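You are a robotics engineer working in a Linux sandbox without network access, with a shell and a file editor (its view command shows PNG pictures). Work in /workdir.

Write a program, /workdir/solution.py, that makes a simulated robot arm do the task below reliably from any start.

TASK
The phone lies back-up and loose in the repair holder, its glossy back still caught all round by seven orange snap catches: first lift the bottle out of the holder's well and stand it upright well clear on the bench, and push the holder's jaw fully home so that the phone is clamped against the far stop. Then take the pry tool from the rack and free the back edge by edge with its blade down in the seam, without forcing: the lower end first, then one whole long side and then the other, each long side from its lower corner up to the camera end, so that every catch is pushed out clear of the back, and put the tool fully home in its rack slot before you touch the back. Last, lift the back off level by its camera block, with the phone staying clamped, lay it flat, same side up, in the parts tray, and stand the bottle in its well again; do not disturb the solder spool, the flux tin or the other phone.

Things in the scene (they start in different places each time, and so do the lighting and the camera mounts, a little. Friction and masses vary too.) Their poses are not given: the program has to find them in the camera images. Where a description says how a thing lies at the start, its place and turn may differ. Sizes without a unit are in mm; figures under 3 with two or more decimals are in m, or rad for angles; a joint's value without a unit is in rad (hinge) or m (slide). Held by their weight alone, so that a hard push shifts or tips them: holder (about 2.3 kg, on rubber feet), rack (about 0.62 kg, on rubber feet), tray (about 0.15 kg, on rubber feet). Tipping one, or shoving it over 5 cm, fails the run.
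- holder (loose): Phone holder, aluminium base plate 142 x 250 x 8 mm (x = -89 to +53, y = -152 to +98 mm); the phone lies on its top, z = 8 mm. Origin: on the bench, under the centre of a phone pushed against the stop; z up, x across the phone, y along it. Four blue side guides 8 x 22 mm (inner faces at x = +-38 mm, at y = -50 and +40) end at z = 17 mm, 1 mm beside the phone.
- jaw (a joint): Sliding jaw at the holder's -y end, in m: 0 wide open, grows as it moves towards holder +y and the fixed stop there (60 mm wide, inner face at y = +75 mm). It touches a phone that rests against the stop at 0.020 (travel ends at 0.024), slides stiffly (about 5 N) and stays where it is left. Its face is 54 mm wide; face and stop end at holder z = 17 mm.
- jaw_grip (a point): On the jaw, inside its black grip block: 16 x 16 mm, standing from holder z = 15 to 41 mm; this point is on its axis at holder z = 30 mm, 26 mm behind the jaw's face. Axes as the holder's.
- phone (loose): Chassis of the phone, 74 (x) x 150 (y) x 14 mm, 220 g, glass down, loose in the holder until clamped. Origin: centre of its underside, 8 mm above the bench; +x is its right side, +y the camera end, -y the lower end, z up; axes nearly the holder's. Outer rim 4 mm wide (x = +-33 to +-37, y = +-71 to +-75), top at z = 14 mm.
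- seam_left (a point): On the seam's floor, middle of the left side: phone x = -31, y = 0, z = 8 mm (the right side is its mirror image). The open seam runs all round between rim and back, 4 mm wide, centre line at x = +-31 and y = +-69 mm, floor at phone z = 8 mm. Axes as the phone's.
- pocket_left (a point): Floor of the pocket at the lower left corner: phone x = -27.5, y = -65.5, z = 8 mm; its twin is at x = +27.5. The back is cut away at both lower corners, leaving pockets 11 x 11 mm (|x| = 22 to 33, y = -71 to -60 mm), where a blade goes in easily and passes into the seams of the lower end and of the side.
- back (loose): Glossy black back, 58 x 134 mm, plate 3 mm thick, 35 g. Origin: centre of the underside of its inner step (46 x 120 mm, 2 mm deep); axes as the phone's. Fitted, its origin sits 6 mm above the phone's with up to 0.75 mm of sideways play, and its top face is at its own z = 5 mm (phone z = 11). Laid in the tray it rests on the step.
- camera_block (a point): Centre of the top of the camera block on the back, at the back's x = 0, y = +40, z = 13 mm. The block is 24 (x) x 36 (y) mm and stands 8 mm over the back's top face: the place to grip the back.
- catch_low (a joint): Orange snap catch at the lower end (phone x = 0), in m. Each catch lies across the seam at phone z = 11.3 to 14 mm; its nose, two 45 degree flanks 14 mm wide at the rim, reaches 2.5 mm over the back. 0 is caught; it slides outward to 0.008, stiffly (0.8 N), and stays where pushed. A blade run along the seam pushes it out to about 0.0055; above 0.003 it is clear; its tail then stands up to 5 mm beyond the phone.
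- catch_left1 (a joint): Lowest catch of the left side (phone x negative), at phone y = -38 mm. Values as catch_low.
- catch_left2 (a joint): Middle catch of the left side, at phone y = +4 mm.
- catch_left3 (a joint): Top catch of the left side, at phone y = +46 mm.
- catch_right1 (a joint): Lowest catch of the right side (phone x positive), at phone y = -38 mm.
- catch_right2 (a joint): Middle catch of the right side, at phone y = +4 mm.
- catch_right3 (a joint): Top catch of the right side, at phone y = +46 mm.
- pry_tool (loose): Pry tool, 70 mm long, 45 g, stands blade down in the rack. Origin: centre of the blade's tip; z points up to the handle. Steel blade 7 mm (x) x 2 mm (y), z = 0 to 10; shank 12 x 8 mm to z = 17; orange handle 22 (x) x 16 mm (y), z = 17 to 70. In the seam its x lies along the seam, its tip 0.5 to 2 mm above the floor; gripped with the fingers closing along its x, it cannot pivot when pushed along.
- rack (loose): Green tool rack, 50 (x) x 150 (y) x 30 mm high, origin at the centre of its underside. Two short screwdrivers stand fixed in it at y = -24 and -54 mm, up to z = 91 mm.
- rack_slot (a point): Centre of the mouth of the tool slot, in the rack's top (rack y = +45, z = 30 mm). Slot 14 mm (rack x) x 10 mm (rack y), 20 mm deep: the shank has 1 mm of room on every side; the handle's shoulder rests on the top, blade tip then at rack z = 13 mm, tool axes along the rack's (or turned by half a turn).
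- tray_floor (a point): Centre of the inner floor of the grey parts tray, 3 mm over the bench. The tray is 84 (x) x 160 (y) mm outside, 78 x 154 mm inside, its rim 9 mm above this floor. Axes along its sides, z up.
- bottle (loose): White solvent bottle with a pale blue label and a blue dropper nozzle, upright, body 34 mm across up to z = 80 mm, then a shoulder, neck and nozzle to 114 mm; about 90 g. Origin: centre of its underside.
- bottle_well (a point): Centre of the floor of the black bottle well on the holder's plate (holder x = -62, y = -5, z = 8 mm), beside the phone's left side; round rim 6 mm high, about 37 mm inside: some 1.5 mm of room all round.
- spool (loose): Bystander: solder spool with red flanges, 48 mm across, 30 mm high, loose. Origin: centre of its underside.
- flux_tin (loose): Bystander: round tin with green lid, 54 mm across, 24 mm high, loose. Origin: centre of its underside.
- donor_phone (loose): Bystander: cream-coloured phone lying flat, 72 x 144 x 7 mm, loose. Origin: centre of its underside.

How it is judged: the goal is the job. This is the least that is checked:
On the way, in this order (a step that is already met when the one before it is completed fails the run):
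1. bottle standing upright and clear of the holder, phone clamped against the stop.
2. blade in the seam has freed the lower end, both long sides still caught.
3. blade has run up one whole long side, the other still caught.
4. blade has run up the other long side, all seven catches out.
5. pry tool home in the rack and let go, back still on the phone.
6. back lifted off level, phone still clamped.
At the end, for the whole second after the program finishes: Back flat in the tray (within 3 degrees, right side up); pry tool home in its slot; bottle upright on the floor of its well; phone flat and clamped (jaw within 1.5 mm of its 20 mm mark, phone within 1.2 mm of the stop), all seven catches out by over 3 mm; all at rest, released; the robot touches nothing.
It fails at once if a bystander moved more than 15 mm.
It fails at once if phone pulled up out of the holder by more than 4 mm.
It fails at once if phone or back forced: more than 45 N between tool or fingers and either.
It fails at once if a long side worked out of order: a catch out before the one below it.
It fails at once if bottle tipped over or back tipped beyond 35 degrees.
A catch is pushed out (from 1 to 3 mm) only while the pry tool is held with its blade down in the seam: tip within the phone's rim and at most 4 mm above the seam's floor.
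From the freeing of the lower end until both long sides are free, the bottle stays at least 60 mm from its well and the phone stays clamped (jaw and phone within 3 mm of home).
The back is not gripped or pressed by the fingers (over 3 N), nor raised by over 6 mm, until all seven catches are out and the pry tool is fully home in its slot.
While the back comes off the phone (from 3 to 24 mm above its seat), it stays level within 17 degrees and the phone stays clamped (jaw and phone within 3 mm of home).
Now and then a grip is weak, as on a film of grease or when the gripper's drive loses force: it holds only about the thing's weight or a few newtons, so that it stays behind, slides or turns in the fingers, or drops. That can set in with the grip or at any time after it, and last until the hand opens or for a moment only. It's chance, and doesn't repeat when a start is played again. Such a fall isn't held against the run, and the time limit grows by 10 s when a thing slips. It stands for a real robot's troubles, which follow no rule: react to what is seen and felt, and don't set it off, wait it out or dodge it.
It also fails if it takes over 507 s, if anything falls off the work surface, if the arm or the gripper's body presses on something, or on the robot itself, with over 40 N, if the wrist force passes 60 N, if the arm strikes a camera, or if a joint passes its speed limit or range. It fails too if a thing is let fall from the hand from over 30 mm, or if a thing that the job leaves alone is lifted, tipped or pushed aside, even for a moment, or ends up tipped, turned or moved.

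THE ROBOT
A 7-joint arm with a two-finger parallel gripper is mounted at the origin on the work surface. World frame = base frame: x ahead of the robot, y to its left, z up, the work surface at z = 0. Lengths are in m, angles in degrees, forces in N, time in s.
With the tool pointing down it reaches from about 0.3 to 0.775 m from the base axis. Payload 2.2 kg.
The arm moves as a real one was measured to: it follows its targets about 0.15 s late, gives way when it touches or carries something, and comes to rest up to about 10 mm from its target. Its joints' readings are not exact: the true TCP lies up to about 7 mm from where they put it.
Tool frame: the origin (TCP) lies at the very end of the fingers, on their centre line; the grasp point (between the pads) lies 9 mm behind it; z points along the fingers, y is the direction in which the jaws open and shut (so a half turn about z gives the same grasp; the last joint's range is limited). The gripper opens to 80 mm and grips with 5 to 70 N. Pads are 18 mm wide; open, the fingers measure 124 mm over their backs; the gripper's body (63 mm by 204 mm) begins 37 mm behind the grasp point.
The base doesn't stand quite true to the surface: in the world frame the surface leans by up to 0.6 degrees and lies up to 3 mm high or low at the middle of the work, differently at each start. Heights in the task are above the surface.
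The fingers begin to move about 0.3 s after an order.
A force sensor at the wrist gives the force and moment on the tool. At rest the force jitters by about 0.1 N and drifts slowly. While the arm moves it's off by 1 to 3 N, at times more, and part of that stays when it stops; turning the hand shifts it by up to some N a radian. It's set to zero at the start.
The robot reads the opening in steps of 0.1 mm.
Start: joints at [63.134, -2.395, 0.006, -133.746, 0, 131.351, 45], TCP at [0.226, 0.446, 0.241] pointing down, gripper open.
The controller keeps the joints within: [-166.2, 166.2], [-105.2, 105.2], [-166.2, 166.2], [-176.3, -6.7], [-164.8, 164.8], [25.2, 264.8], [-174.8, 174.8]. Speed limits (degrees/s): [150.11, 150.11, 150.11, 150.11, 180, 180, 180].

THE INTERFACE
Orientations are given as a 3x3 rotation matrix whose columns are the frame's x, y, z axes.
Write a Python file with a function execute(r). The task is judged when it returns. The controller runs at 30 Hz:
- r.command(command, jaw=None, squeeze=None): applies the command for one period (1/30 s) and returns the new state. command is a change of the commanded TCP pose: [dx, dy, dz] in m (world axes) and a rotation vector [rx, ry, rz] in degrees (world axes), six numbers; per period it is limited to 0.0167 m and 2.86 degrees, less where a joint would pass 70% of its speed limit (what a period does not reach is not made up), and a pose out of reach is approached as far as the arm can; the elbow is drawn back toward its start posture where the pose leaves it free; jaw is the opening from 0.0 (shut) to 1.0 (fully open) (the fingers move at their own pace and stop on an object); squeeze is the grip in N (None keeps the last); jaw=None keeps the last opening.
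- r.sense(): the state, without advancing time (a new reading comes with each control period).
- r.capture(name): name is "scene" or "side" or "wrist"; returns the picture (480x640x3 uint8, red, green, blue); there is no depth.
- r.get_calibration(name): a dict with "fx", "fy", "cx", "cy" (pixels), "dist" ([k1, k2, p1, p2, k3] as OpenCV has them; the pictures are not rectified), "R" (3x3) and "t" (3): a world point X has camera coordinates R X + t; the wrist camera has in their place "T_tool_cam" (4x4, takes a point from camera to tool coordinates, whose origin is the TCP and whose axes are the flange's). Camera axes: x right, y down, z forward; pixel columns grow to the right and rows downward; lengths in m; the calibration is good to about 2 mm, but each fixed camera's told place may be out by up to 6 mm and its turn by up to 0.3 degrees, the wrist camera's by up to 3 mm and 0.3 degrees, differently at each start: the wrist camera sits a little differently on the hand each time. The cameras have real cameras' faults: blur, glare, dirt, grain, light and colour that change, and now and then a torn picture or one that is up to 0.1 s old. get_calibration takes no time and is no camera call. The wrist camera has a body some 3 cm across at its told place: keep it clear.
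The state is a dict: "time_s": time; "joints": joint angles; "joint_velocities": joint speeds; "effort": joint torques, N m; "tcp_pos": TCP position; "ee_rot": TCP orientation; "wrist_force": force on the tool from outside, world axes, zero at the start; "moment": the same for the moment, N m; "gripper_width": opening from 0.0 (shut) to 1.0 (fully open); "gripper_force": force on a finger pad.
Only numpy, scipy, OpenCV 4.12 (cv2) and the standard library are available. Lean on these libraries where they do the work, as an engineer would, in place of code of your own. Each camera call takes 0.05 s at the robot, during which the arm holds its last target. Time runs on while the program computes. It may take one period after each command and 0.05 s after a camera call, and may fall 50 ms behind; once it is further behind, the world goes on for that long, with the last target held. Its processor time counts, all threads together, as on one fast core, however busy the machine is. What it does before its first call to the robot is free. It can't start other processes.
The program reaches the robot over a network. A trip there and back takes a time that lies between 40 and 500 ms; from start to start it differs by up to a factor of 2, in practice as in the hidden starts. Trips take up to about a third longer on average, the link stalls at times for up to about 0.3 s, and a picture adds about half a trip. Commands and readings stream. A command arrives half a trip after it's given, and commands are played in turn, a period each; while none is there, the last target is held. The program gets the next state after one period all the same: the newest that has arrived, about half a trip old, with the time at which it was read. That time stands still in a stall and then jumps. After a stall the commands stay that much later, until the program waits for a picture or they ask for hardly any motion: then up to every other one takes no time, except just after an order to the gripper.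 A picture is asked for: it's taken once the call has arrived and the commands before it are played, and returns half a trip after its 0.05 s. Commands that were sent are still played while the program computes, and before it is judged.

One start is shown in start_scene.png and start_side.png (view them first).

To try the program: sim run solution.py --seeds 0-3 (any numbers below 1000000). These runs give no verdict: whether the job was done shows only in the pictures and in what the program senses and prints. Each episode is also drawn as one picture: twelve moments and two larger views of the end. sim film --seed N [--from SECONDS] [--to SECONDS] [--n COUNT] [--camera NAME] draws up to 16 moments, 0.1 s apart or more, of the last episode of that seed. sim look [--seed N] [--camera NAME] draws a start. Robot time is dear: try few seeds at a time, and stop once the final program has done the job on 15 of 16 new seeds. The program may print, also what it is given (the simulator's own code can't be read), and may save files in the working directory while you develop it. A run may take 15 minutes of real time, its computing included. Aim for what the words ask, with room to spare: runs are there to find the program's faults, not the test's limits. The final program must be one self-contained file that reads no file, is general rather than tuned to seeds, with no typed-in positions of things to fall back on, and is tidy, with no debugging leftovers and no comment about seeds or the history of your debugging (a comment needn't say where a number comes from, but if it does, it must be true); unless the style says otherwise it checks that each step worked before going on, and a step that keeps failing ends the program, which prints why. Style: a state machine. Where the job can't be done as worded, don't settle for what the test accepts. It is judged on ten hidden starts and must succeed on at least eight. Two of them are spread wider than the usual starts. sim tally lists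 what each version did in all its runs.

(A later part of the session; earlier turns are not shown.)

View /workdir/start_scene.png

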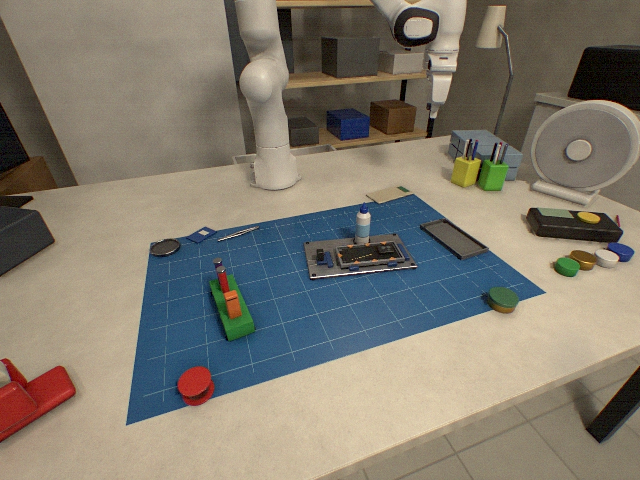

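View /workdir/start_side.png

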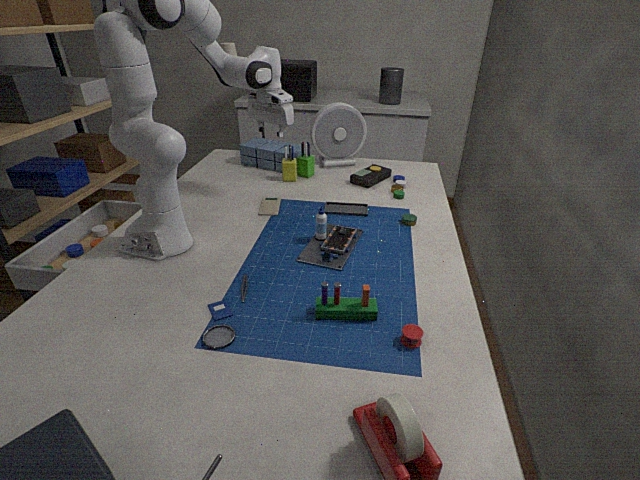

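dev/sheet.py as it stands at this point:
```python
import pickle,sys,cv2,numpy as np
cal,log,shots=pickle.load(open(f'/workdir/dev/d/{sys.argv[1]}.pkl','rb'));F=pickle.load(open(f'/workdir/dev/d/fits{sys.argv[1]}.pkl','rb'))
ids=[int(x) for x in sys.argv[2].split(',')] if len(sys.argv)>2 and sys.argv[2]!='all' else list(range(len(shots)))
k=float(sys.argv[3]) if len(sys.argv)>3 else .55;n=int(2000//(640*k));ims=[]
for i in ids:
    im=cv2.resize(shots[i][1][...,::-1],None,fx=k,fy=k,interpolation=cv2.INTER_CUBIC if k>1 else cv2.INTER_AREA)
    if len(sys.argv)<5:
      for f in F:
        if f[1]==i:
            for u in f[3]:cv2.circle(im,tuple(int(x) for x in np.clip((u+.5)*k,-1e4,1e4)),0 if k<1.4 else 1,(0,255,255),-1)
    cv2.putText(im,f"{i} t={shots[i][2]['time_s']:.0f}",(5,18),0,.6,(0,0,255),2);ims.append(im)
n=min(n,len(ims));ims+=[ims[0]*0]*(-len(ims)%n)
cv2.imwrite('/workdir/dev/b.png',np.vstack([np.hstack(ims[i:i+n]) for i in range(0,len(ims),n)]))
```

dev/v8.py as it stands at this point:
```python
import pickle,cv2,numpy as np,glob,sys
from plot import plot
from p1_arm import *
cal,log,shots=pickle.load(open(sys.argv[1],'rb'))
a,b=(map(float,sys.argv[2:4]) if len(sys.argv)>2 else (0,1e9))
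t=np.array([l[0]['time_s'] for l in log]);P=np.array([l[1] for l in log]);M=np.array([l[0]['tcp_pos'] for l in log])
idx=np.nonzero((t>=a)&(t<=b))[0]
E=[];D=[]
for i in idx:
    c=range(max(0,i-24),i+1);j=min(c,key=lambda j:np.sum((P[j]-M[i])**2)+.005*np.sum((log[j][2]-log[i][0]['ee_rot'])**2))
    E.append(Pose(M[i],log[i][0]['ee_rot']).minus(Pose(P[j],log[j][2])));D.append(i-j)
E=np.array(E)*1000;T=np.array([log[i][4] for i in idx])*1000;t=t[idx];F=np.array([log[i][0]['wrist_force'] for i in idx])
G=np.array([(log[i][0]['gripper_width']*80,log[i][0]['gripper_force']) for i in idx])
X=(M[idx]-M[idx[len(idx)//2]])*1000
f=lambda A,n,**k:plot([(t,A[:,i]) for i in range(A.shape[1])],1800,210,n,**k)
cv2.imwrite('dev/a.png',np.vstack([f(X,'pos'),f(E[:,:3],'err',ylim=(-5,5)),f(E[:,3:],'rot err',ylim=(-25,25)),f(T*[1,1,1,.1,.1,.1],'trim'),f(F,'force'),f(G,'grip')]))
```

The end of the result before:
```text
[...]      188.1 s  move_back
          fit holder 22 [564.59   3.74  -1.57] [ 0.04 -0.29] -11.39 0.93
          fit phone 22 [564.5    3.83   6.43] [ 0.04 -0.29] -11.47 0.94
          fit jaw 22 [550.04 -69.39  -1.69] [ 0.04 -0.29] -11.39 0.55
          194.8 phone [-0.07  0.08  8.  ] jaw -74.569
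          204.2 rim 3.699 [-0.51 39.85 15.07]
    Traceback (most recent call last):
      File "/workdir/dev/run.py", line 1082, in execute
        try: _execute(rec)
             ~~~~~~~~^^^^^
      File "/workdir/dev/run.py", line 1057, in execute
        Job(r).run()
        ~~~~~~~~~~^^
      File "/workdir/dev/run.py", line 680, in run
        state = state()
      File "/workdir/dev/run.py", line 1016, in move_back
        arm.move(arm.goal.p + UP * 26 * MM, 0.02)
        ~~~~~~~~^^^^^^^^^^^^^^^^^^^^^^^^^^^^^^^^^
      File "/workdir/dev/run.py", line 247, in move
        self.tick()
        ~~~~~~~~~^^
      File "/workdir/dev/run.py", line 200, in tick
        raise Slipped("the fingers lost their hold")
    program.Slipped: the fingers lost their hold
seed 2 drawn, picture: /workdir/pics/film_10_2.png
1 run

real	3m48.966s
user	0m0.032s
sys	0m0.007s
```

```bash
cd /workdir; python3 dev/sheet.py r1_311b 3,4,5,6,8,9,10,11,13,15,17,19,20,22,23 .78; python3 dev/v8.py dev/d/r1_311b.pkl 196 215
```

View /workdir/dev/b.png

View /workdir/dev/a.png

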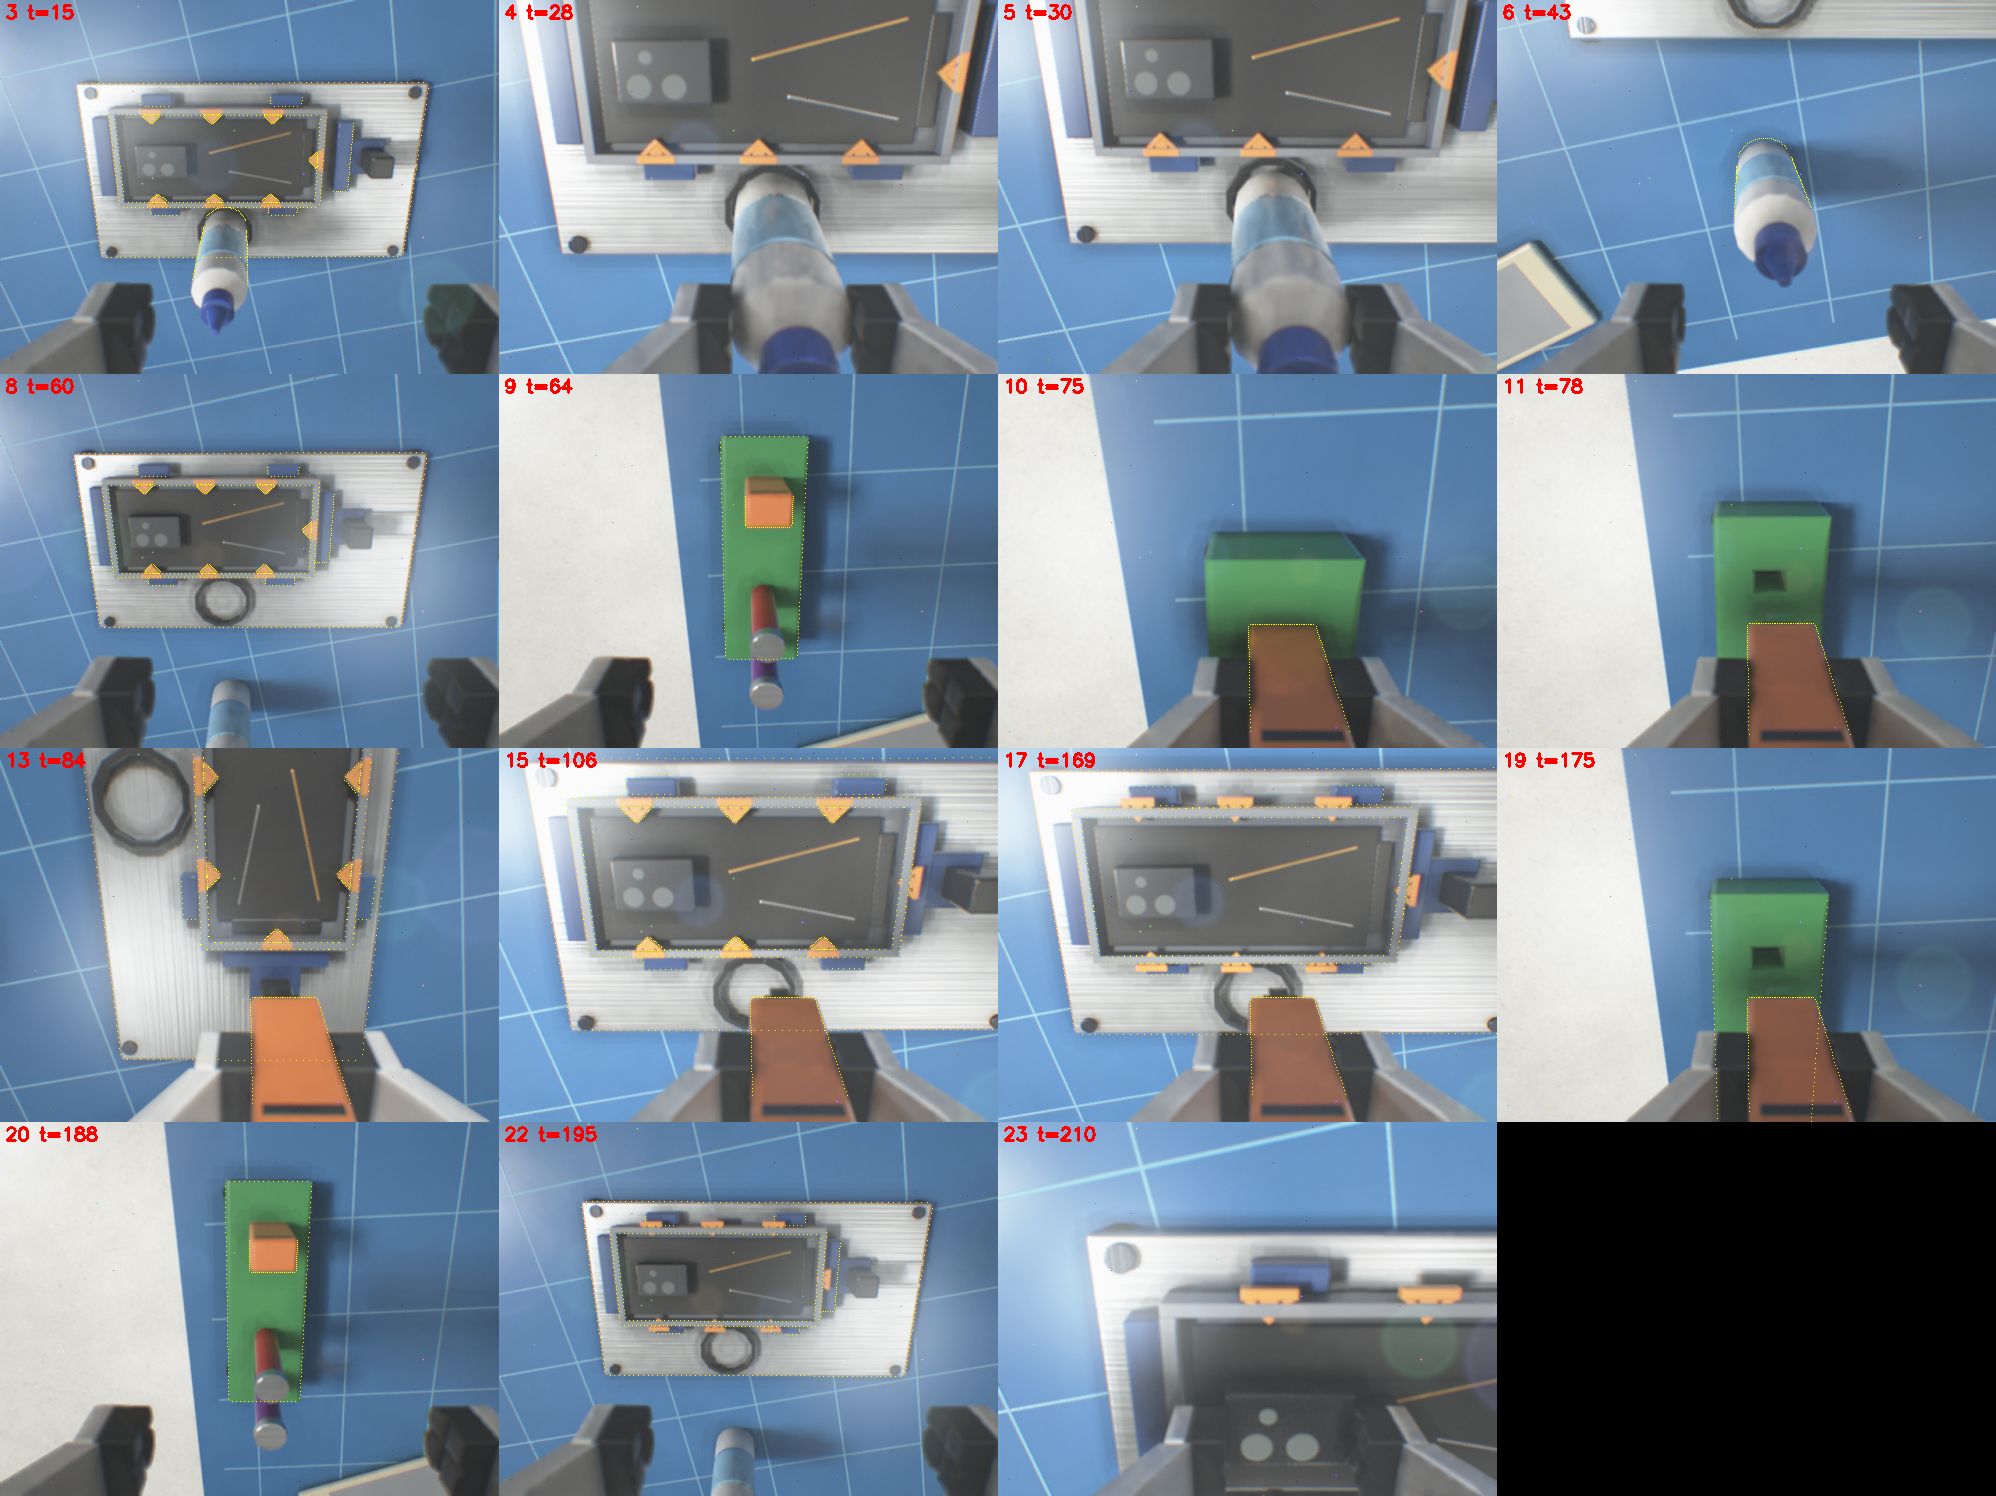

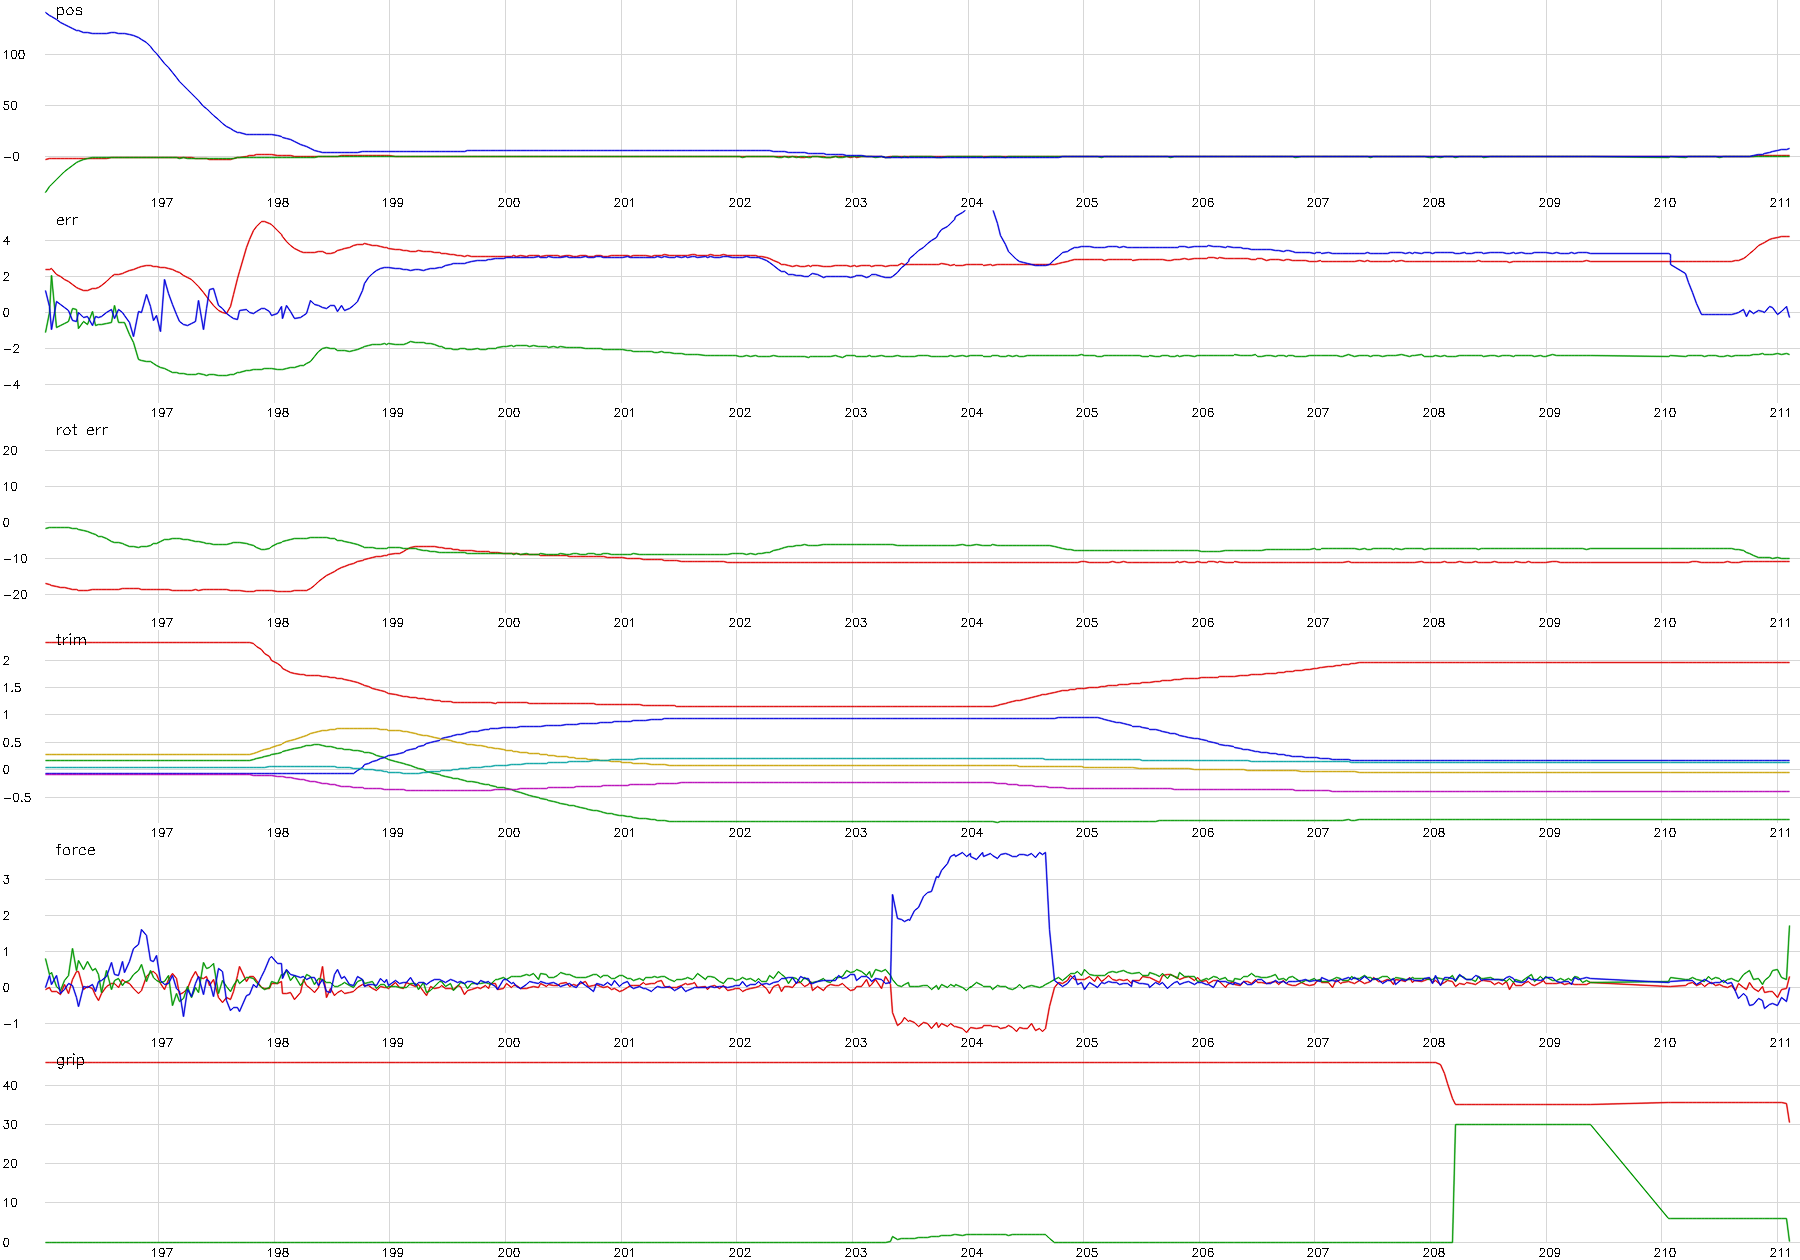

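```bash
cd /workdir; python3 - <<'E'
s=open('dev/v8.py').read()
s=s.replace("t=np.array([l[0]['time_s'] for l in log]);P=","""for l in log:
    st=l[0];p=Pose(st['tcp_pos'],st['ee_rot']).moved(jacobian(np.radians(st['joints']),st['tcp_pos'])@JOINT_OFFSETS)
    if 'fixed' not in st:st['tcp_pos'],st['ee_rot'],st['fixed']=p.p,p.R,1
t=np.array([l[0]['time_s'] for l in log]);P=""")
s=s.replace("f(E[:,3:],'rot err',ylim=(-25,25)),f(T*[1,1,1,.1,.1,.1],'trim'),","").replace("1800,210","1800,170").replace("'dev/a.png'","sys.argv[4] if len(sys.argv)>4 else 'dev/a.png'")
open('dev/v8.py','w').write(s)
E
python3 dev/v8.py dev/d/r1_311b.pkl 44 56 dev/x1.png;python3 dev/v8.py dev/d/r1_311b.pkl 114 139 dev/x2.png; python3 -c "
import cv2,numpy as np
cv2.imwrite('dev/a.png',np.vstack([cv2.imread('dev/x1.png'),cv2.imread('dev/x2.png')]))"; python3 dev/sheet.py r1_311b 5,6,15,17 1.5 raw
```

View /workdir/dev/a.png

View /workdir/dev/b.png

View /workdir/pics/film_10_2.png

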